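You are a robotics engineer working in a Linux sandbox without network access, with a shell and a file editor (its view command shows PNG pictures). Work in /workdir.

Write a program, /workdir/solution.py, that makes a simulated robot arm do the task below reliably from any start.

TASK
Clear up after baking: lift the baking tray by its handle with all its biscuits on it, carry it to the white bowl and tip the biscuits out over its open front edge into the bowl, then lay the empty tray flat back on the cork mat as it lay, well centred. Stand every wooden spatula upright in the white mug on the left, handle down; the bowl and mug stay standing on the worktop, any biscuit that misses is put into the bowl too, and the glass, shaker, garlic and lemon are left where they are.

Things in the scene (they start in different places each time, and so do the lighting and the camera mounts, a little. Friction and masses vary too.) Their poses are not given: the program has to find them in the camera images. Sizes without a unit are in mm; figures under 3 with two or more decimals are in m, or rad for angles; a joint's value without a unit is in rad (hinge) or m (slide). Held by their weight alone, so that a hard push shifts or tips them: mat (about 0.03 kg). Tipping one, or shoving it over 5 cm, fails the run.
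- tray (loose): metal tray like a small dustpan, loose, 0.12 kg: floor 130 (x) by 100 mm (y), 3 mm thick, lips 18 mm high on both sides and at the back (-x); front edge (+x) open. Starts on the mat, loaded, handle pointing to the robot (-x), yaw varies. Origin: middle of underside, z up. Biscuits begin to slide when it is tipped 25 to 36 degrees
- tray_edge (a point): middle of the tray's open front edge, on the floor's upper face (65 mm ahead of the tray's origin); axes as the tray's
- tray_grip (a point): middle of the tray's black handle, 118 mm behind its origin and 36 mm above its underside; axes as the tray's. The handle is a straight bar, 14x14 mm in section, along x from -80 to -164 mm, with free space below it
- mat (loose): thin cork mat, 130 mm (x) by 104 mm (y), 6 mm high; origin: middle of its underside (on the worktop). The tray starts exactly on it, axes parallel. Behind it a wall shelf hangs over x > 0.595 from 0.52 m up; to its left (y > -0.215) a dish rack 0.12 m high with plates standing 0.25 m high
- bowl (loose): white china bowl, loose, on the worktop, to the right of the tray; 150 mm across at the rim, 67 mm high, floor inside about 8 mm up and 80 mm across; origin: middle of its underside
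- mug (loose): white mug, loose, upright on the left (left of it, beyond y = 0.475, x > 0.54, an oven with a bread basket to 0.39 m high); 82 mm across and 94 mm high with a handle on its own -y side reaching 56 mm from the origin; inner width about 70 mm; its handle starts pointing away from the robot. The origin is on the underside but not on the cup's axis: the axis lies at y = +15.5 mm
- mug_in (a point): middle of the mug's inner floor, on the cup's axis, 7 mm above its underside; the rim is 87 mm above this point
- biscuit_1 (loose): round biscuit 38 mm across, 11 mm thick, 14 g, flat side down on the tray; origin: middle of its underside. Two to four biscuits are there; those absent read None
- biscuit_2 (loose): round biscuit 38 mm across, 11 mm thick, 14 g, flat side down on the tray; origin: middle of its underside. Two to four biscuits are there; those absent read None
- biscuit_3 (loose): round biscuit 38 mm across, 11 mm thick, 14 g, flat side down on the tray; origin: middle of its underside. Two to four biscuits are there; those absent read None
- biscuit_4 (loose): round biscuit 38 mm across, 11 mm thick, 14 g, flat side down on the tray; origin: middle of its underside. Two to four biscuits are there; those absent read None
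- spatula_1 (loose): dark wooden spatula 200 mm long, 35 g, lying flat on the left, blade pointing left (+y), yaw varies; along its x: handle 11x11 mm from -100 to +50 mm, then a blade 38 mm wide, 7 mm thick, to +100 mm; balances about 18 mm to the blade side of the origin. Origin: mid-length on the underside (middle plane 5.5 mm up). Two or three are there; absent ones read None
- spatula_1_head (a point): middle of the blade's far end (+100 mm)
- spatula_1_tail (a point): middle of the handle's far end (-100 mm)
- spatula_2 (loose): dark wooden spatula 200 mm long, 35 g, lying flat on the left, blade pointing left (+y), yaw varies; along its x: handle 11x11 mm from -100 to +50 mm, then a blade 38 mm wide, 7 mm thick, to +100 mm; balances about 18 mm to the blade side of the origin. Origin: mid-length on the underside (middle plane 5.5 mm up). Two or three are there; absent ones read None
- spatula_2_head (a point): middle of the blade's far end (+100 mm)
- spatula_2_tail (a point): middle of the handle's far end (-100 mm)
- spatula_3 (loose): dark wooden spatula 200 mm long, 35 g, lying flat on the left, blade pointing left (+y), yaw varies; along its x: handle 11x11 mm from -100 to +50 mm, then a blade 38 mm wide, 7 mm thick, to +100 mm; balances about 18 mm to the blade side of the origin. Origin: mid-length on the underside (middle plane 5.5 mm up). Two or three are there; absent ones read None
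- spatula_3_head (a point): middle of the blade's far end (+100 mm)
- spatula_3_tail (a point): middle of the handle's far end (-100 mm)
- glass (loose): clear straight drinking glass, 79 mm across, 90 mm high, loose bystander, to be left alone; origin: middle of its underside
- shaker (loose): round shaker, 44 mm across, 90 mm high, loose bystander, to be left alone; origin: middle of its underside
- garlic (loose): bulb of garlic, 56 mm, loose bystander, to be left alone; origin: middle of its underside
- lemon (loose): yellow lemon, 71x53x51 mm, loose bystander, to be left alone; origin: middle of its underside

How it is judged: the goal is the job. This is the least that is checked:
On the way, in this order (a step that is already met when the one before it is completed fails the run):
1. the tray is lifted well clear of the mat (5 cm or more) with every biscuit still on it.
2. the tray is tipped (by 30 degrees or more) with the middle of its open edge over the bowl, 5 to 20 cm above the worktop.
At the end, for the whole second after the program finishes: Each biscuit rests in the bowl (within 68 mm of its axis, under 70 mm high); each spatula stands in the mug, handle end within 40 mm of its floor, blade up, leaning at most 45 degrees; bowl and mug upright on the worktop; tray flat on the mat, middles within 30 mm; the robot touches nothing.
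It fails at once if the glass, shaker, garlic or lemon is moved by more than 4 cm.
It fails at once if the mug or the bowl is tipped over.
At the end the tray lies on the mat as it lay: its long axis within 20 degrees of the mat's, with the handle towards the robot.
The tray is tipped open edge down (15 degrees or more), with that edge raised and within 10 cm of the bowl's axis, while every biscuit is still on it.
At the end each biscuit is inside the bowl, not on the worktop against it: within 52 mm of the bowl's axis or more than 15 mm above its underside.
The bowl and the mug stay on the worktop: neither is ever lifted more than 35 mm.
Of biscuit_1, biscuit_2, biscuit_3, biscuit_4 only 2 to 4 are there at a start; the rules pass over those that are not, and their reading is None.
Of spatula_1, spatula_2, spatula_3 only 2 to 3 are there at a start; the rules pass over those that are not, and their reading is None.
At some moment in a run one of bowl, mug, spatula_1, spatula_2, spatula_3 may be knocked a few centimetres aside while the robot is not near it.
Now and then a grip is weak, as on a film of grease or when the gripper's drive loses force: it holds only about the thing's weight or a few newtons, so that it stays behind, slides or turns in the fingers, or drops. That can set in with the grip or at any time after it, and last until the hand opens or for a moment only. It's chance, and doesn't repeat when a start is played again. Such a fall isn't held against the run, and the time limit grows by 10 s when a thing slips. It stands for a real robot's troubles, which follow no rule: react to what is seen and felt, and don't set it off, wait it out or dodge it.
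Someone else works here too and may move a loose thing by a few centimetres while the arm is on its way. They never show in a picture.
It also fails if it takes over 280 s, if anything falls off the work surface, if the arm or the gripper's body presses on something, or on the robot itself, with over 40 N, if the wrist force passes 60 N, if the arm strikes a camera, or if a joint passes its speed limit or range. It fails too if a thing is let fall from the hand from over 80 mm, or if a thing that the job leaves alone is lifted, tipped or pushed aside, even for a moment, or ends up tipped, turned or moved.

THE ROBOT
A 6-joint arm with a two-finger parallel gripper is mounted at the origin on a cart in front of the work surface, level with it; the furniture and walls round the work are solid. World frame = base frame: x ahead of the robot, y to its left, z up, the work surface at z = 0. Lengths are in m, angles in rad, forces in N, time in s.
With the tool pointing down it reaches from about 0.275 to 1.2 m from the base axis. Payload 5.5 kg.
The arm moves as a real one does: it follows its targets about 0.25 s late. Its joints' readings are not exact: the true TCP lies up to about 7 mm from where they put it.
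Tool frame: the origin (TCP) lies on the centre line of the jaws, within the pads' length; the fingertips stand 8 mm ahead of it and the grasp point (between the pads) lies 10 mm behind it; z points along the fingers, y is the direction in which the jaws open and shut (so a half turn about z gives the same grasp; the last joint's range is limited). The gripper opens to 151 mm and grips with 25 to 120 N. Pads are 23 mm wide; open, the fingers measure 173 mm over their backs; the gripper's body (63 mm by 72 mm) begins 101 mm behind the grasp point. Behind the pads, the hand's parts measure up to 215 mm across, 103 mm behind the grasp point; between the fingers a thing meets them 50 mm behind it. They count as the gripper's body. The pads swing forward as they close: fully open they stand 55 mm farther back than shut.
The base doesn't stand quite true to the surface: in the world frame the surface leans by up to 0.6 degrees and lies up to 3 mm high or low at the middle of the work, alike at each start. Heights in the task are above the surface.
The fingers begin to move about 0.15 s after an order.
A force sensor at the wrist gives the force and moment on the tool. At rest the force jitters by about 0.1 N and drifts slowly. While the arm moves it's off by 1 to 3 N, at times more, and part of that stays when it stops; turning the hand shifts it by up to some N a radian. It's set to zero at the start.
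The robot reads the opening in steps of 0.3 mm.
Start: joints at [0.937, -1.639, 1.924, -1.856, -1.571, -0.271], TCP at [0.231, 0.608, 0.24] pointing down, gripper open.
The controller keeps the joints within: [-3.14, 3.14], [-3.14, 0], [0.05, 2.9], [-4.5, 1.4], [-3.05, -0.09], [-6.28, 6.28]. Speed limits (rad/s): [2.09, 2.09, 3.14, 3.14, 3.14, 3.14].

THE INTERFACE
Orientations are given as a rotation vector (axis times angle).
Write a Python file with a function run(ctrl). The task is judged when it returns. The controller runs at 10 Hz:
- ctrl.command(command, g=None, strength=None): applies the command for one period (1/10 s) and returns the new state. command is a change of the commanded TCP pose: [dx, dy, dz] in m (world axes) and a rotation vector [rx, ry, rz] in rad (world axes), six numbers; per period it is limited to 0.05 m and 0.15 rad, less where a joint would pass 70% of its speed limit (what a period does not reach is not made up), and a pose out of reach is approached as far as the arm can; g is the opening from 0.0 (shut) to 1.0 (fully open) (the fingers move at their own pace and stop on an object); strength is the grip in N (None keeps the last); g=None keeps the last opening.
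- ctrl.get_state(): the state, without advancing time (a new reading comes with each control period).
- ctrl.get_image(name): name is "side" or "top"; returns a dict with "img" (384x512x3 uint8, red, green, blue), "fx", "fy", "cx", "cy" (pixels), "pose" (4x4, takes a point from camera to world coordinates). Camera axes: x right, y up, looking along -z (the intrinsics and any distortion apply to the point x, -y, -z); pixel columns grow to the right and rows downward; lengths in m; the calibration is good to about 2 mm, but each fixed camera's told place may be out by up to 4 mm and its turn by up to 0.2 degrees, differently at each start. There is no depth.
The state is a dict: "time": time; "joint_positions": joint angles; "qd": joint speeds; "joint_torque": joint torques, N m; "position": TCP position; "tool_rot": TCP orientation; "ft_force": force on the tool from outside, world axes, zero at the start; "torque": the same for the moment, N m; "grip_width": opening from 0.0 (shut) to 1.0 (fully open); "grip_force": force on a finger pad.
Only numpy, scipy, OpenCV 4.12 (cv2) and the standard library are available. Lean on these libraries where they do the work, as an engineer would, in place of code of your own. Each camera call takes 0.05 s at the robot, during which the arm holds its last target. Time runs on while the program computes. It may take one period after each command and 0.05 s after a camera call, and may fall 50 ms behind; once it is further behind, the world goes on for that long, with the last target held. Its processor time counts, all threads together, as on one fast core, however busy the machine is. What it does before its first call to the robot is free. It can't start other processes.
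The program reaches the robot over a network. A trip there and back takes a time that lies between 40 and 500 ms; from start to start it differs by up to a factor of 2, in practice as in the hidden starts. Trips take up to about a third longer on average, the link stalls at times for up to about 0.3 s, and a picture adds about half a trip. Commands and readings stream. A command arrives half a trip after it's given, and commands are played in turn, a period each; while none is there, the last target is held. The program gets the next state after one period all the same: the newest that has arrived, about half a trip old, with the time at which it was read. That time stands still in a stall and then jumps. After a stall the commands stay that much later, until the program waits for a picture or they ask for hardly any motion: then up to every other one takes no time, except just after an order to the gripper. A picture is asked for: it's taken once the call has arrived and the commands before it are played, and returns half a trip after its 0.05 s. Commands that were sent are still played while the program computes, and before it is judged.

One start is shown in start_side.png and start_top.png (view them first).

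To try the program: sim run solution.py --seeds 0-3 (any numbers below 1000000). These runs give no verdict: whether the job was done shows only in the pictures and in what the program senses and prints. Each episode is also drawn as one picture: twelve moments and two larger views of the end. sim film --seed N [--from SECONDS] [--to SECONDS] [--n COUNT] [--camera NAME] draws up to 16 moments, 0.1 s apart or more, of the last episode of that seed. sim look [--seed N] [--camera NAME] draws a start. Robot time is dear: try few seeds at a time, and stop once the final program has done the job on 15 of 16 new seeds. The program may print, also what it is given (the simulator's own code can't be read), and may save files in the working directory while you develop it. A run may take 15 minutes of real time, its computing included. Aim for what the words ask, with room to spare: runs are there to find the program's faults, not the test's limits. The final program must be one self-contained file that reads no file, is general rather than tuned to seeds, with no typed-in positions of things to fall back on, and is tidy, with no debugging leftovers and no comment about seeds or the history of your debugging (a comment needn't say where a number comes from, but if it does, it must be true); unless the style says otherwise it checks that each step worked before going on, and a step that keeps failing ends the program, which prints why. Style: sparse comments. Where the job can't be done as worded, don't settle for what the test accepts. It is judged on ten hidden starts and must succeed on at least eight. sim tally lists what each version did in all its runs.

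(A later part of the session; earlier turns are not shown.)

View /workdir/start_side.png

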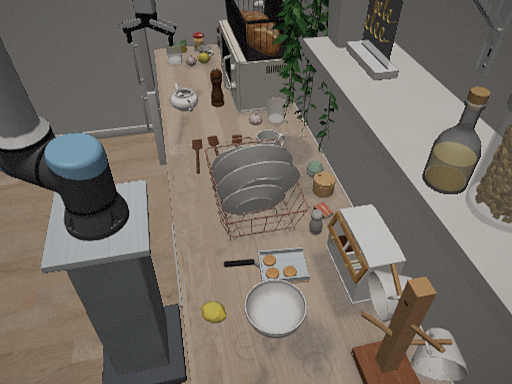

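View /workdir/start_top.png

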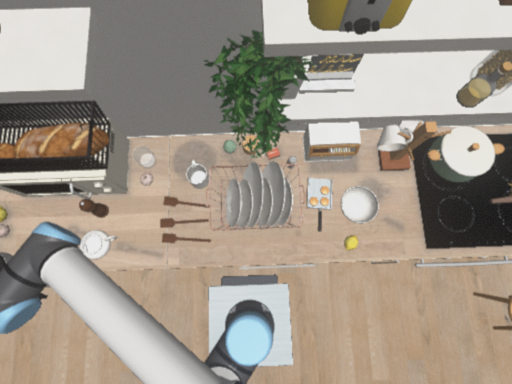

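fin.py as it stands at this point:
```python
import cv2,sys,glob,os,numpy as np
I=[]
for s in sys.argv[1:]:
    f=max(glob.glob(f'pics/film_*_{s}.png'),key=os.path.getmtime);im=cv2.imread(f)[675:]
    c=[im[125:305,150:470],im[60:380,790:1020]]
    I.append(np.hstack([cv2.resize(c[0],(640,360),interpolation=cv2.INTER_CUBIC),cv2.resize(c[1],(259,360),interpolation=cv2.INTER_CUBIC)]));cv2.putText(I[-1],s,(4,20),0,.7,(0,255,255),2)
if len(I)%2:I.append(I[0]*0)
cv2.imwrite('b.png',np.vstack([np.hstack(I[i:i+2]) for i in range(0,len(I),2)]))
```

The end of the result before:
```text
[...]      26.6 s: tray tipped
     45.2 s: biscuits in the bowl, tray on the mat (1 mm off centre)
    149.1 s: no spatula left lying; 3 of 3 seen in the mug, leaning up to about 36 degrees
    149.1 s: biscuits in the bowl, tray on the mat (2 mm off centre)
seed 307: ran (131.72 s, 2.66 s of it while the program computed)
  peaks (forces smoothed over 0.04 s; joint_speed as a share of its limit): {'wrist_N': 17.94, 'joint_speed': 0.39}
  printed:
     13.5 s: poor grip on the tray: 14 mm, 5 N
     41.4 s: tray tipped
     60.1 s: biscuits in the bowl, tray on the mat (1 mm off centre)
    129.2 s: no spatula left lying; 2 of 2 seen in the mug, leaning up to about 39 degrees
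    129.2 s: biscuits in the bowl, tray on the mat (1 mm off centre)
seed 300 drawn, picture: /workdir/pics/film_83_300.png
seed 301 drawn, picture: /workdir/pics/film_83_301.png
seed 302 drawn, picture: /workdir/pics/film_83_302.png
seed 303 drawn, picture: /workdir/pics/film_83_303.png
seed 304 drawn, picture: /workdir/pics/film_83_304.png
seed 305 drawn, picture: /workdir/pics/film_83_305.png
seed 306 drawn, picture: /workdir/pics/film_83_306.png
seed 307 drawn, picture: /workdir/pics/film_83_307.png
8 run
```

```bash
cd /workdir; python fin.py 300 301 302 303 304 305 306 307
```

View /workdir/b.png

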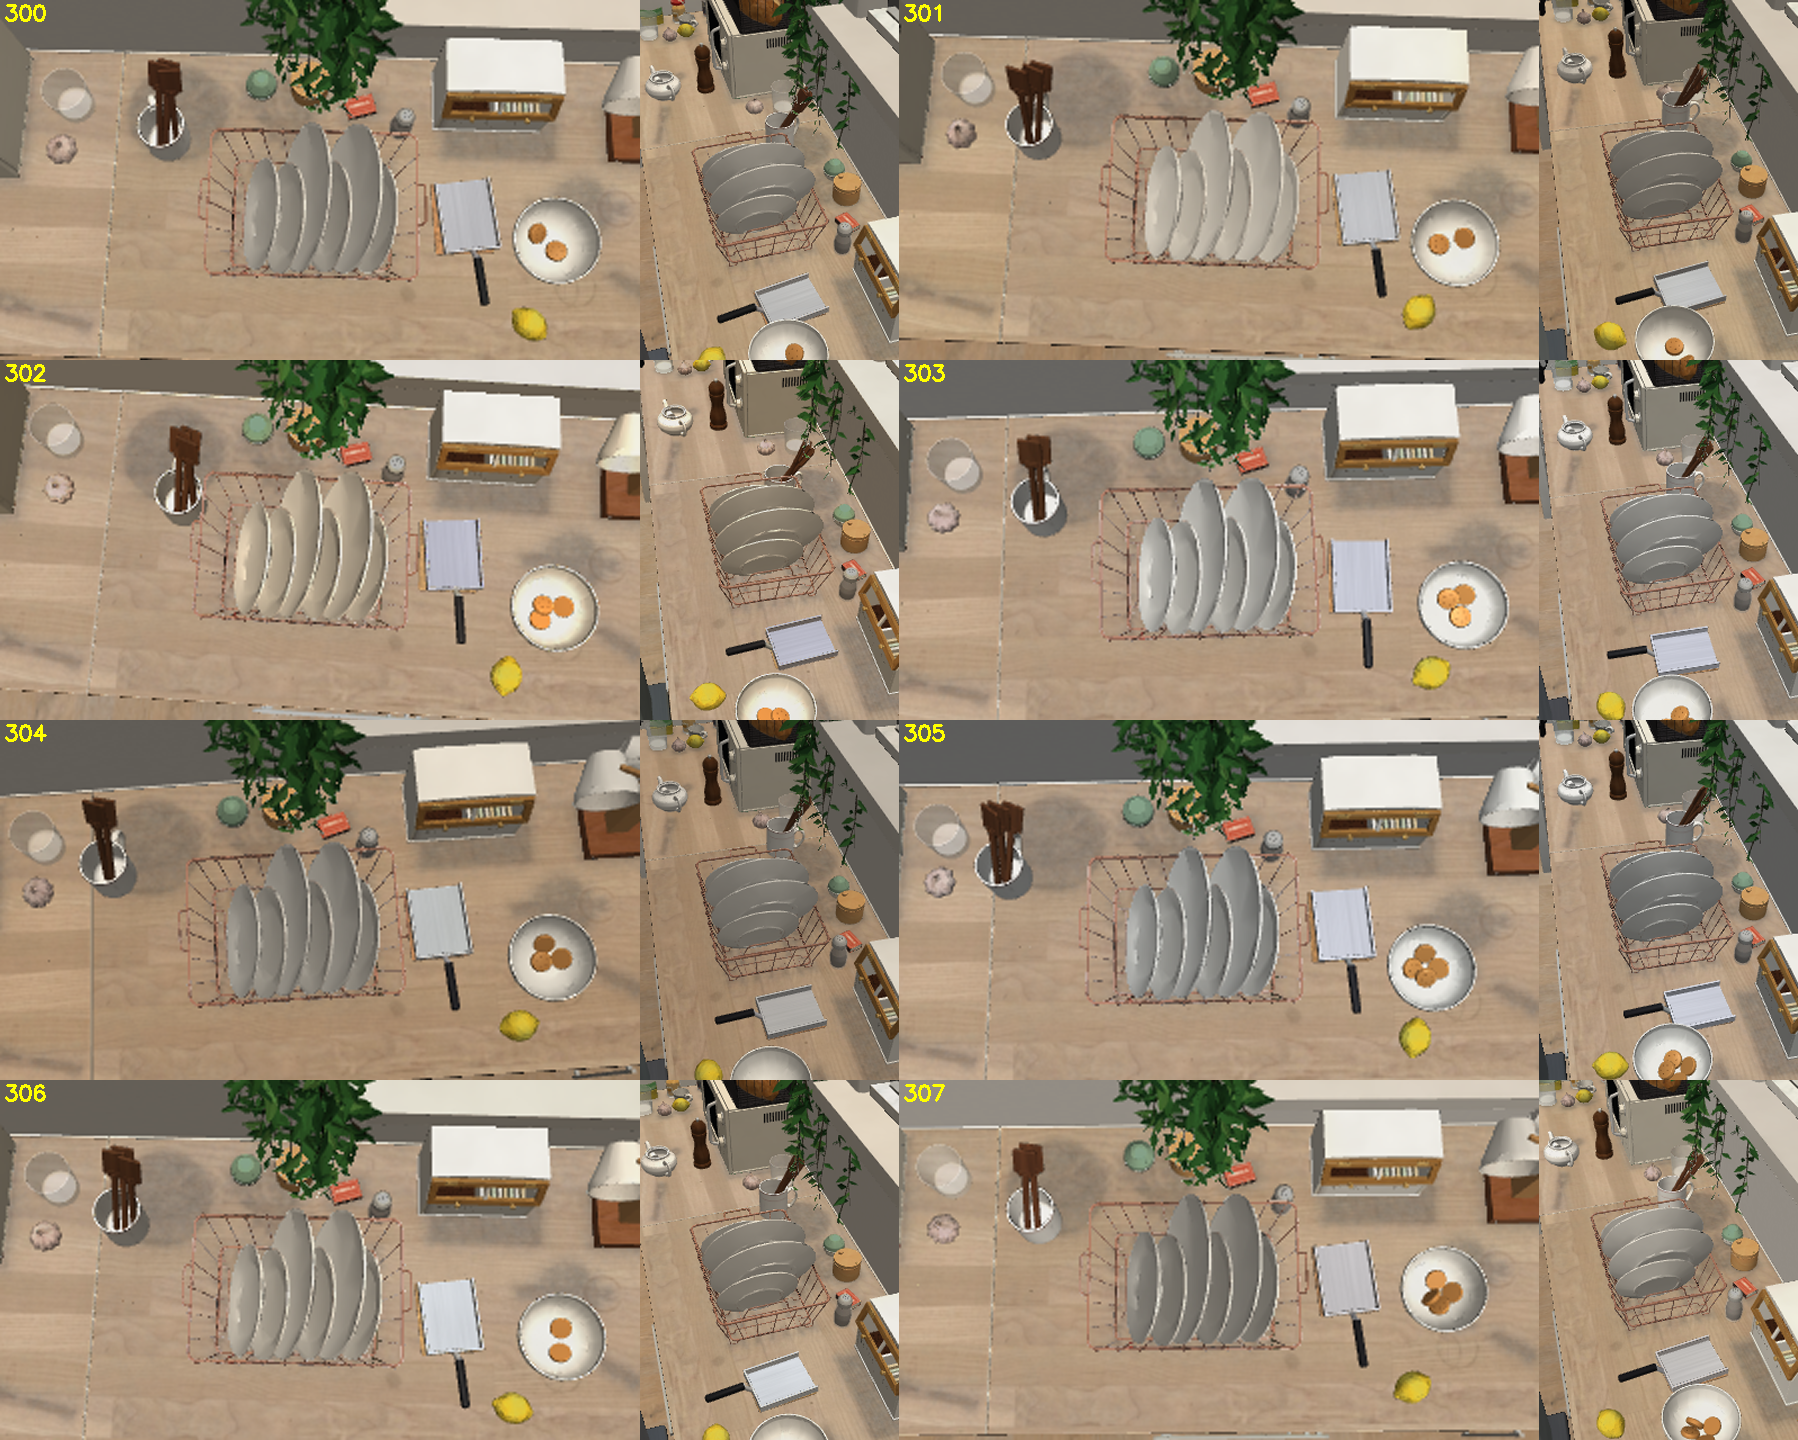

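```bash
cd /workdir; sim film --seed 300 --from 82 --to 93 --n 16 --camera side; sim run solution.py --seeds 308-315; python fin.py 308 309 310 311 312 313 314 315
```

```text
picture: /workdir/pics/part_4_300.png
seed 308: ran (118.87 s, 1.9 s of it while the program computed)
  peaks (forces smoothed over 0.04 s; joint_speed as a share of its limit): {'wrist_N': 24.52, 'joint_speed': 0.39}; upsets: ['bowl was moved 21 mm at 6.9 s', 'mug knocked at 42.6 s']
  printed:
     26.0 s: tray tipped
     44.2 s: biscuits in the bowl, tray on the mat (1 mm off centre)
    116.2 s: no spatula left lying; 2 of 2 seen in the mug, leaning up to about 39 degrees
    116.2 s: biscuits in the bowl, tray on the mat (2 mm off centre)
seed 309: ran (162.41 s, 3.52 s of it while the program computed)
  peaks (forces smoothed over 0.04 s; joint_speed as a share of its limit): {'wrist_N': 24.92, 'joint_speed': 0.39}; upsets: ['bowl knocked at 39.2 s']
  printed:
     25.3 s: tray tipped
     43.5 s: biscuits in the bowl, tray on the mat (2 mm off centre)
    135.2 s: the spatula was stopped 85 mm up
    142.3 s: the spatula was stopped 90 mm up
    159.8 s: no spatula left lying; 3 of 3 seen in the mug, leaning up to about 38 degrees
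    159.8 s: biscuits in the bowl, tray on the mat (5 mm off centre)
seed 310: ran (171.84 s, 3.58 s of it while the program computed)
  peaks (forces smoothed over 0.04 s; joint_speed as a share of its limit): {'wrist_N': 21.5, 'joint_speed': 0.39}
  printed:
     26.0 s: tray tipped
     44.2 s: biscuits in the bowl, tray on the mat (1 mm off centre)
     60.1 s: poor grip: 11 mm, 1 N
    169.2 s: no spatula left lying; 3 of 3 seen in the mug, leaning up to about 34 degrees
    169.2 s: biscuits in the bowl, tray on the mat (4 mm off centre)
seed 311: ran (125.89 s, 2.24 s of it while the program computed)
  peaks (forces smoothed over 0.04 s; joint_speed as a share of its limit): {'wrist_N': 14.12, 'joint_speed': 0.39}; upsets: ['mug knocked at 30.4 s']
  printed:
     12.2 s: poor grip on the tray: 14 mm, 8 N
     39.2 s: tray tipped
     56.8 s: biscuits in the bowl, tray on the mat (1 mm off centre)
    123.6 s: no spatula left lying; 2 of 2 seen in the mug, leaning up to about 29 degrees
    123.6 s: biscuits in the bowl, tray on the mat (1 mm off centre)
seed 312: ran (114.74 s, 2.37 s of it while the program computed)
  peaks (forces smoothed over 0.04 s; joint_speed as a share of its limit): {'wrist_N': 14.28, 'joint_speed': 0.39}; upsets: ['bowl was moved 31 mm at 7.4 s', 'mug knocked at 18.0 s']
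  printed:
     25.3 s: tray tipped
     43.7 s: biscuits in the bowl, tray on the mat (1 mm off centre)
    112.4 s: no spatula left lying; 2 of 2 seen in the mug, leaning up to about 27 degrees
    112.4 s: biscuits in the bowl, tray on the mat (2 mm off centre)
seed 313: ran (115.08 s, 2.38 s of it while the program computed)
  peaks (forces smoothed over 0.04 s; joint_speed as a share of its limit): {'wrist_N': 18.69, 'joint_speed': 0.39}; upsets: ['bowl was moved 16 mm at 6.9 s', 'spatula_3 knocked at 45.9 s']
  printed:
     26.0 s: tray tipped
     43.9 s: biscuits in the bowl, tray on the mat (1 mm off centre)
    112.5 s: no spatula left lying; 2 of 2 seen in the mug, leaning up to about 25 degrees
    112.5 s: biscuits in the bowl, tray on the mat (2 mm off centre)
seed 314: ran (112.23 s, 2.5 s of it while the program computed)
  peaks (forces smoothed over 0.04 s; joint_speed as a share of its limit): {'wrist_N': 19.97, 'joint_speed': 0.39}; upsets: ['bowl was moved 18 mm at 6.5 s', 'spatula_1 knocked at 31.5 s']
  printed:
     24.5 s: tray tipped
     42.0 s: biscuits in the bowl, tray on the mat (1 mm off centre)
    109.9 s: no spatula left lying; 2 of 2 seen in the mug, leaning up to about 31 degrees
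    109.9 s: biscuits in the bowl, tray on the mat (2 mm off centre)
seed 315: ran (179.52 s, 3.5 s of it while the program computed)
  peaks (forces smoothed over 0.04 s; joint_speed as a share of its limit): {'wrist_N': 19.38, 'joint_speed': 0.39}; upsets: ['spatula_1 knocked at 50.5 s']
  printed:
     26.7 s: tray tipped
     45.4 s: biscuits in the bowl, tray on the mat (1 mm off centre)
     52.6 s: the spatula has been moved
    147.0 s: the spatula was stopped 84 mm up
    155.3 s: the spatula was stopped 65 mm up
    176.8 s: no spatula left lying; 3 of 3 seen in the mug, leaning up to about 46 degrees
    176.8 s: biscuits in the bowl, tray on the mat (4 mm off centre)
seed 308 drawn, picture: /workdir/pics/film_91_308.png
seed 309 drawn, picture: /workdir/pics/film_91_309.png
seed 310 drawn, picture: /workdir/pics/film_91_310.png
seed 311 drawn, picture: /workdir/pics/film_91_311.png
seed 312 drawn, picture: /workdir/pics/film_91_312.png
seed 313 drawn, picture: /workdir/pics/film_91_313.png
seed 314 drawn, picture: /workdir/pics/film_91_314.png
seed 315 drawn, picture: /workdir/pics/film_91_315.png
8 run
```

View /workdir/b.png

View /workdir/pics/part_4_300.png

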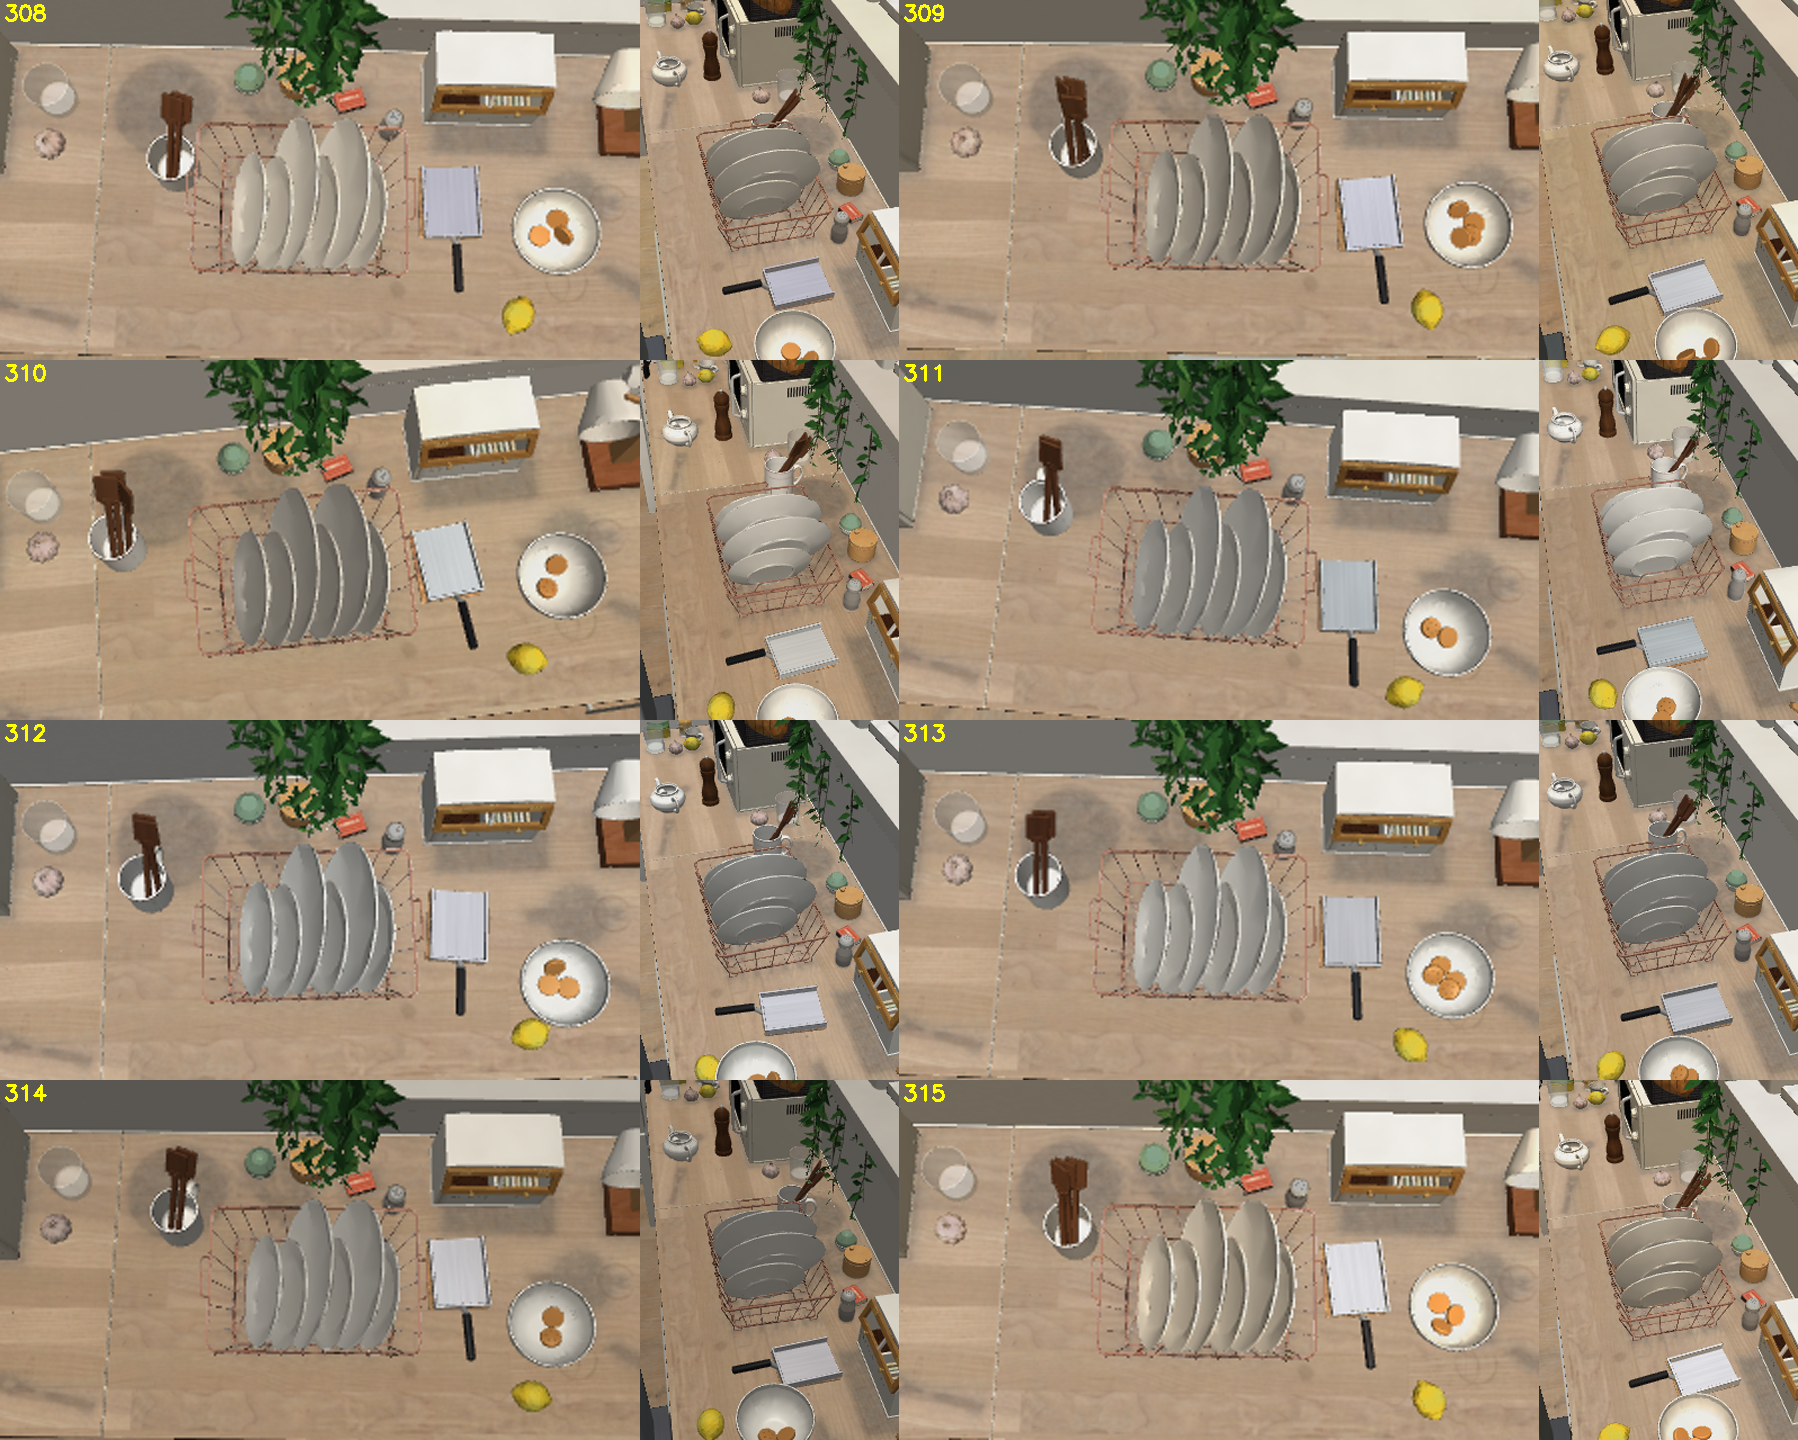

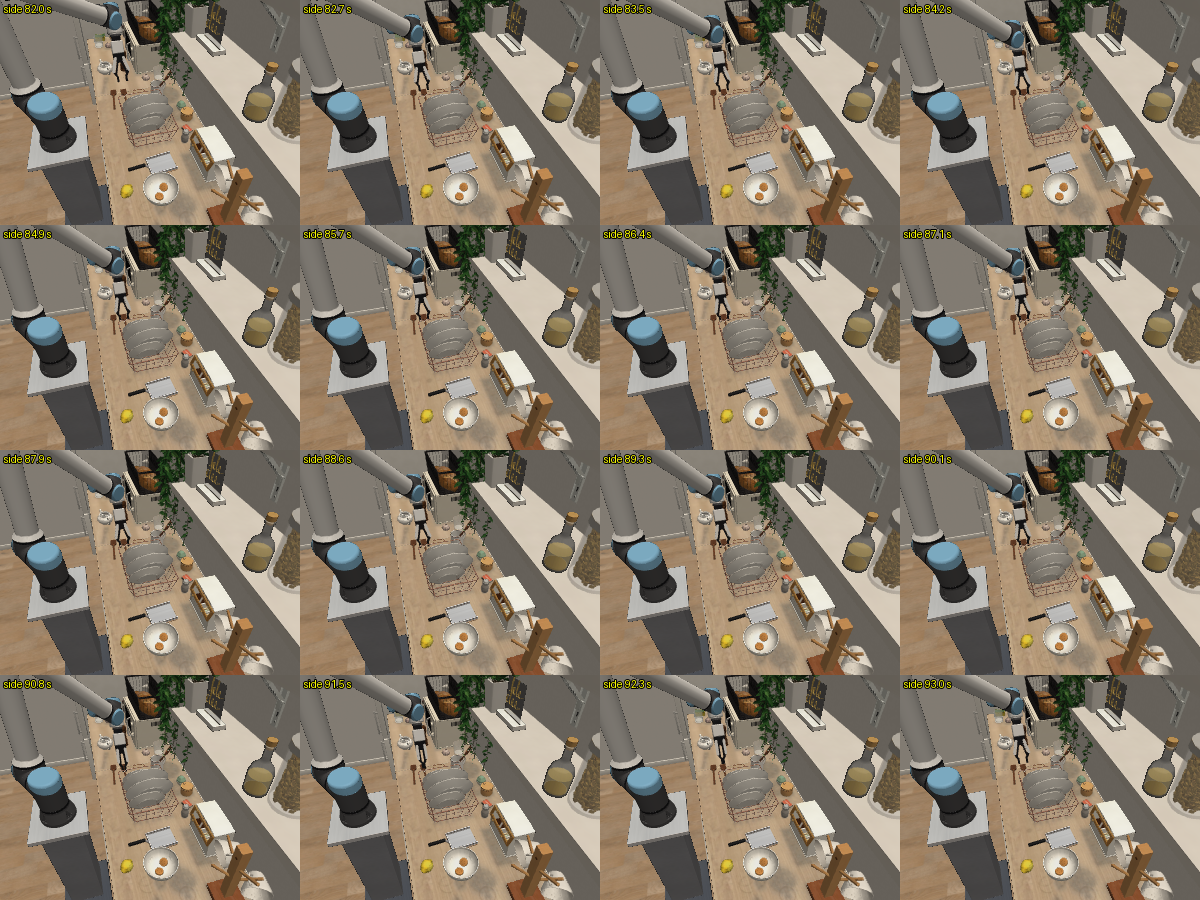

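```bash
cd /workdir; sim film --seed 315 --from 179 --to 180 --n 1 --camera side; sim film --seed 315 --from 179 --to 180 --n 1 --camera top; python -c "
import cv2,glob
for f in sorted(glob.glob('pics/part_*_315.png'))+['pics/film_91_315.png']: print(f,cv2.imread(f).shape)"; sim tally | tail -30
```

View /workdir/pics/film_91_315.png

```text
picture: /workdir/pics/part_5_315.png
picture: /workdir/pics/part_6_315.png
pics/part_5_315.png (450, 1200, 3)
pics/part_6_315.png (450, 1200, 3)
pics/film_91_315.png (1125, 1200, 3)
versions 1-12: 47 runs
version 13, tb.py: 1 runs, on seeds 5; peak wrist force 33 N, highest fall 31 mm, largest shift of a thing to be left alone 0 mm
version 14, tc.py: 1 runs, on seeds 6; peak wrist force 60 N, highest fall 8 mm, largest shift of a thing to be left alone 2 mm
version 15, ta.py: 1 runs, on seeds 4; peak wrist force 10 N, highest fall 34 mm, largest shift of a thing to be left alone 0 mm
version 16, tc.py: 1 runs, on seeds 9; peak wrist force 9 N, highest fall 37 mm, largest shift of a thing to be left alone 0 mm
version 17, sa.py: 1 runs, on seeds 8; peak wrist force 18 N, highest fall 62 mm, largest shift of a thing to be left alone 0 mm
version 18, tb.py: 1 runs, on seeds 7; peak wrist force 16 N, highest fall 45 mm, largest shift of a thing to be left alone 1 mm
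version 19, solution.py: 4 runs, on seeds 100-103; peak wrist force 36 N, highest fall 33 mm, largest shift of a thing to be left alone 0 mm
version 20, dev.py: 4 runs, on seeds 100,102,104-105; peak wrist force 19 N, highest fall 38 mm, largest shift of a thing to be left alone 0 mm
version 21, dev.py: 4 runs, on seeds 0,3,103,105; peak wrist force 22 N, highest fall 6 mm, largest shift of a thing to be left alone 0 mm
version 22, solution.py: 8 runs, on seeds 200-207; peak wrist force 26 N, highest fall 38 mm, largest shift of a thing to be left alone 0 mm
version 23, dev.py: 2 runs, on seeds 201,206; peak wrist force 25 N, highest fall 2 mm, largest shift of a thing to be left alone 0 mm
version 24, solution.py as it stands: 16 runs, on seeds 300-315; peak wrist force 25 N, highest fall 41 mm, largest shift of a thing to be left alone 0 mm
```

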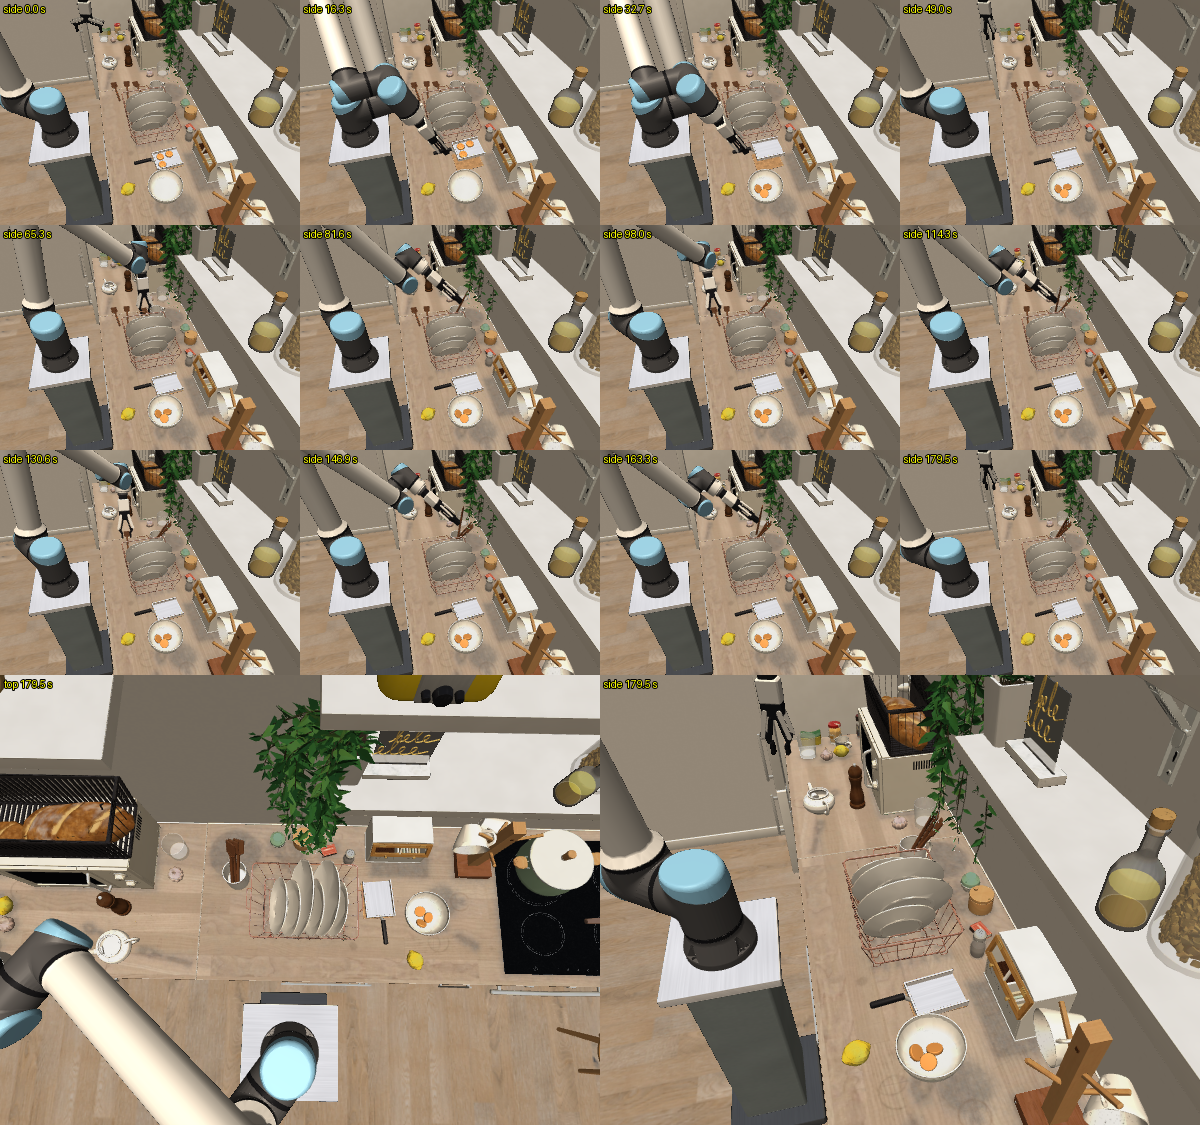

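```bash
cd /workdir; python - <<'EOF'
import cv2,glob,os,numpy as np
def f(s): return cv2.imread(max(glob.glob(f'pics/film_*_{s}.png'),key=os.path.getmtime))
R=[]
for s in (315,313,302):
    im=f(s)
    R.append(np.vstack([cv2.resize(im[800:880,885:965],None,fx=6,fy=6,interpolation=cv2.INTER_CUBIC),cv2.resize(im[822:902,192:272],None,fx=6,fy=6,interpolation=cv2.INTER_CUBIC)]))
    cv2.putText(R[-1],str(s),(4,20),0,.7,(0,255,255),2)
cv2.imwrite('a.png',np.hstack(R))
T=[]
for s in range(300,316):
    im=f(s); t=cv2.resize(im[72:182,95:205],None,fx=3.6,fy=3.6,interpolation=cv2.INTER_CUBIC);cv2.putText(t,str(s),(4,20),0,.7,(0,255,255),2);T.append(t)
cv2.imwrite('c.png',np.vstack([np.hstack(T[i:i+4]) for i in range(0,16,4)]))
EOF
```

View /workdir/a.png

View /workdir/c.png

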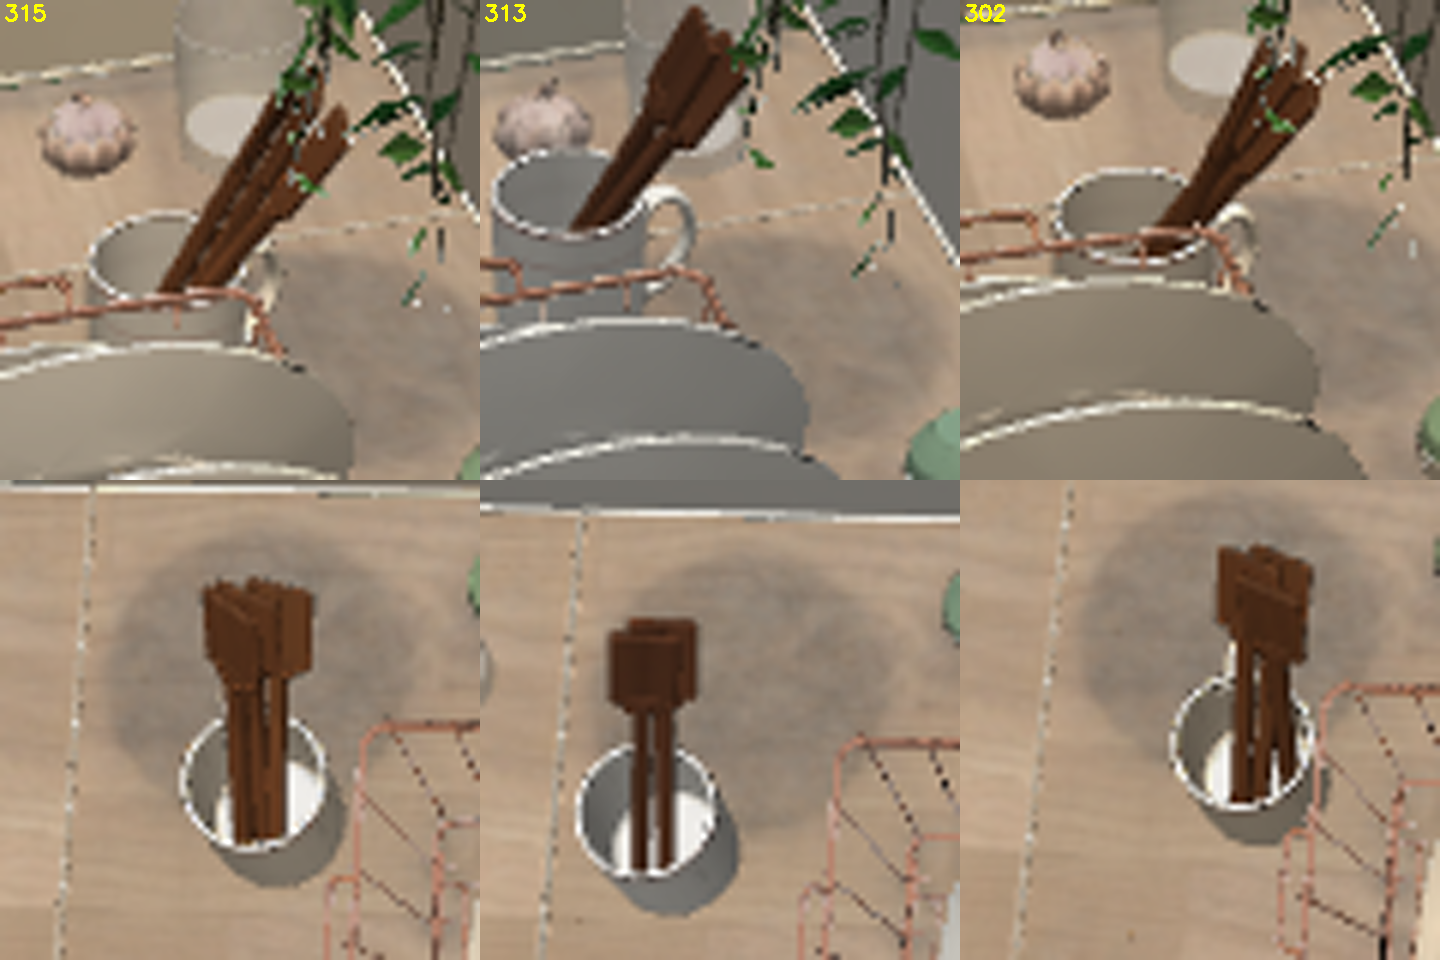

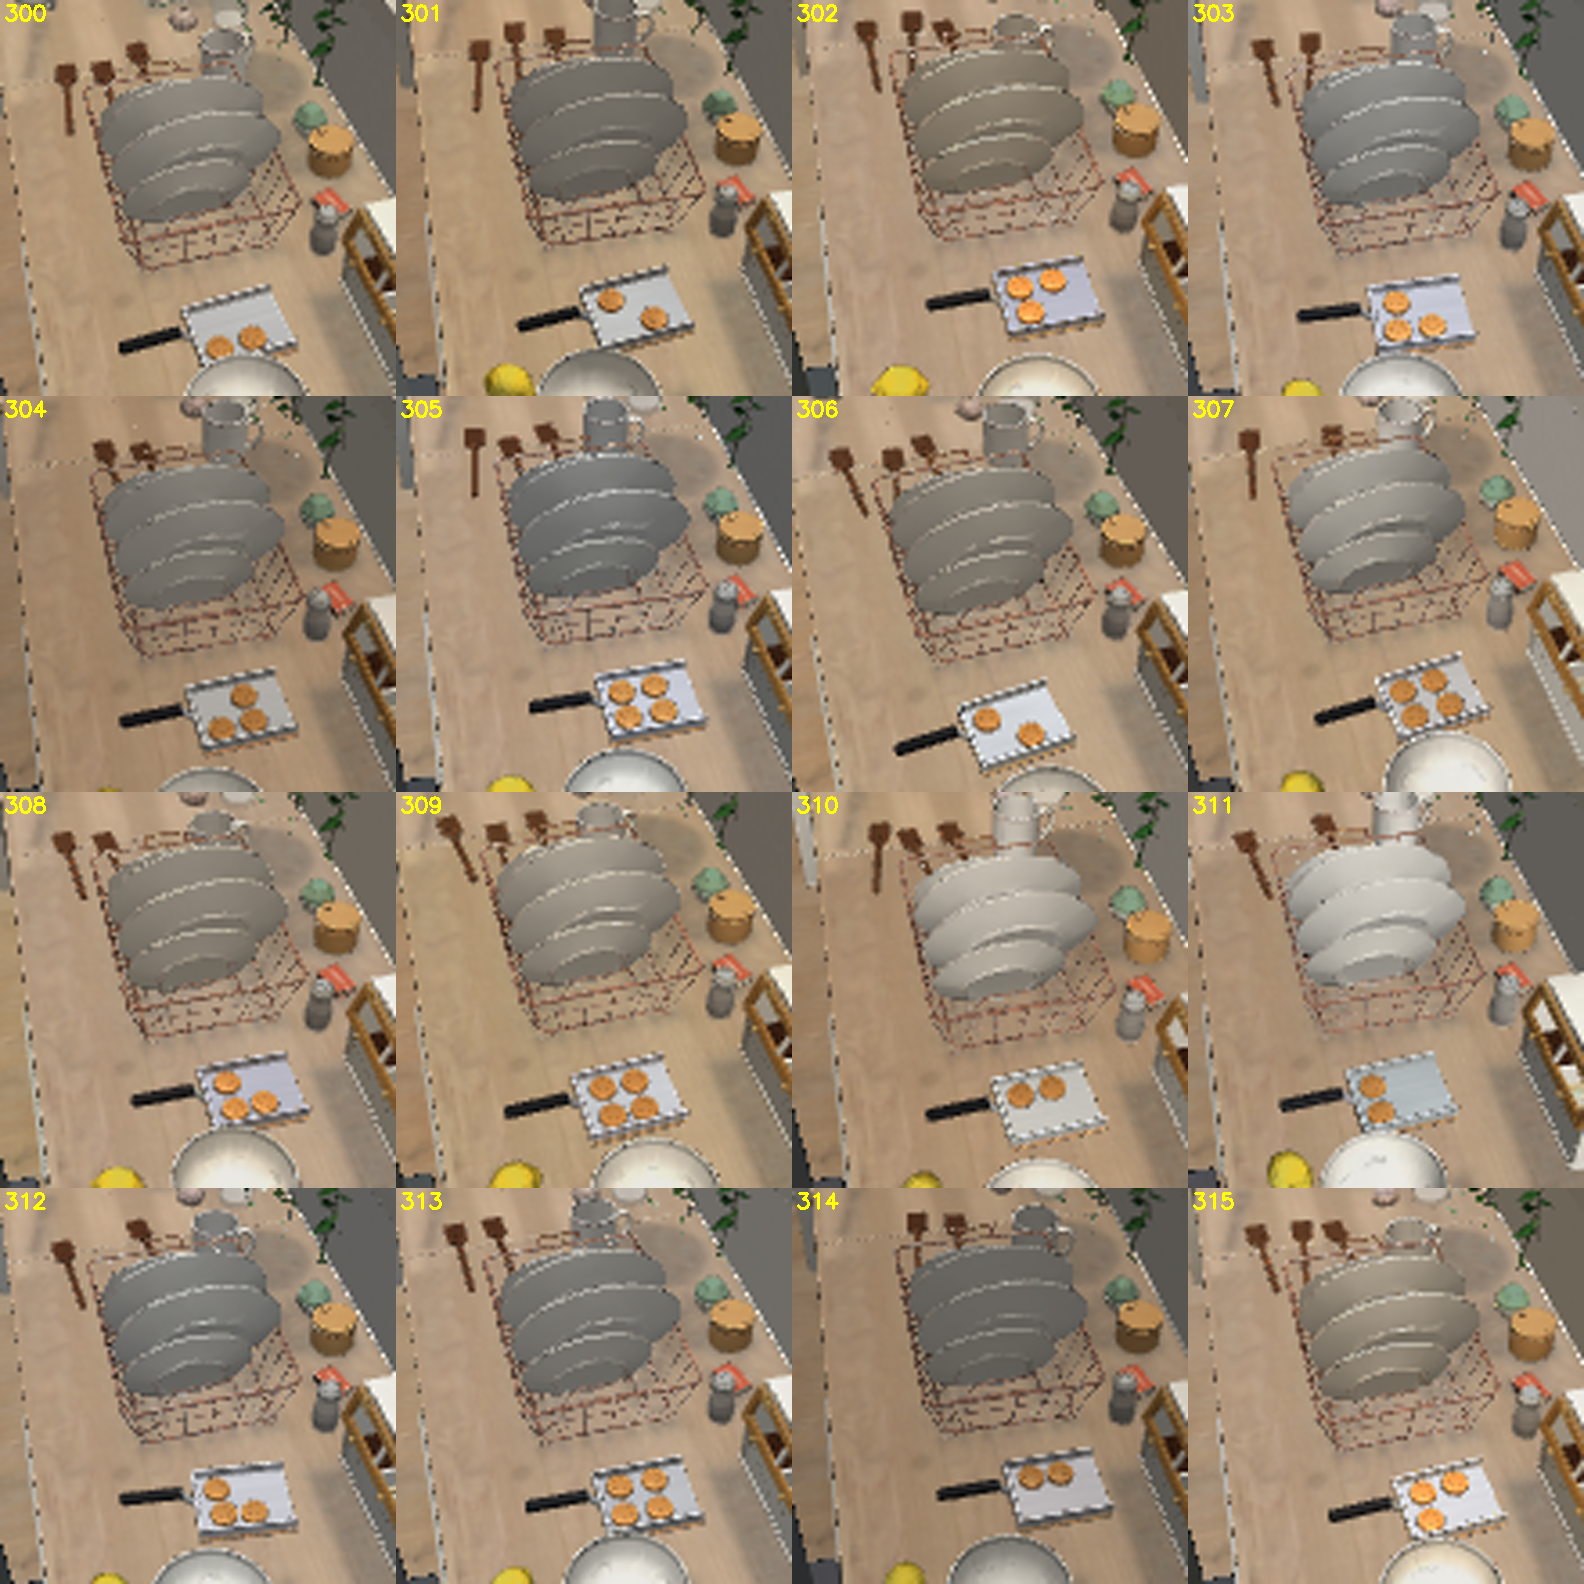

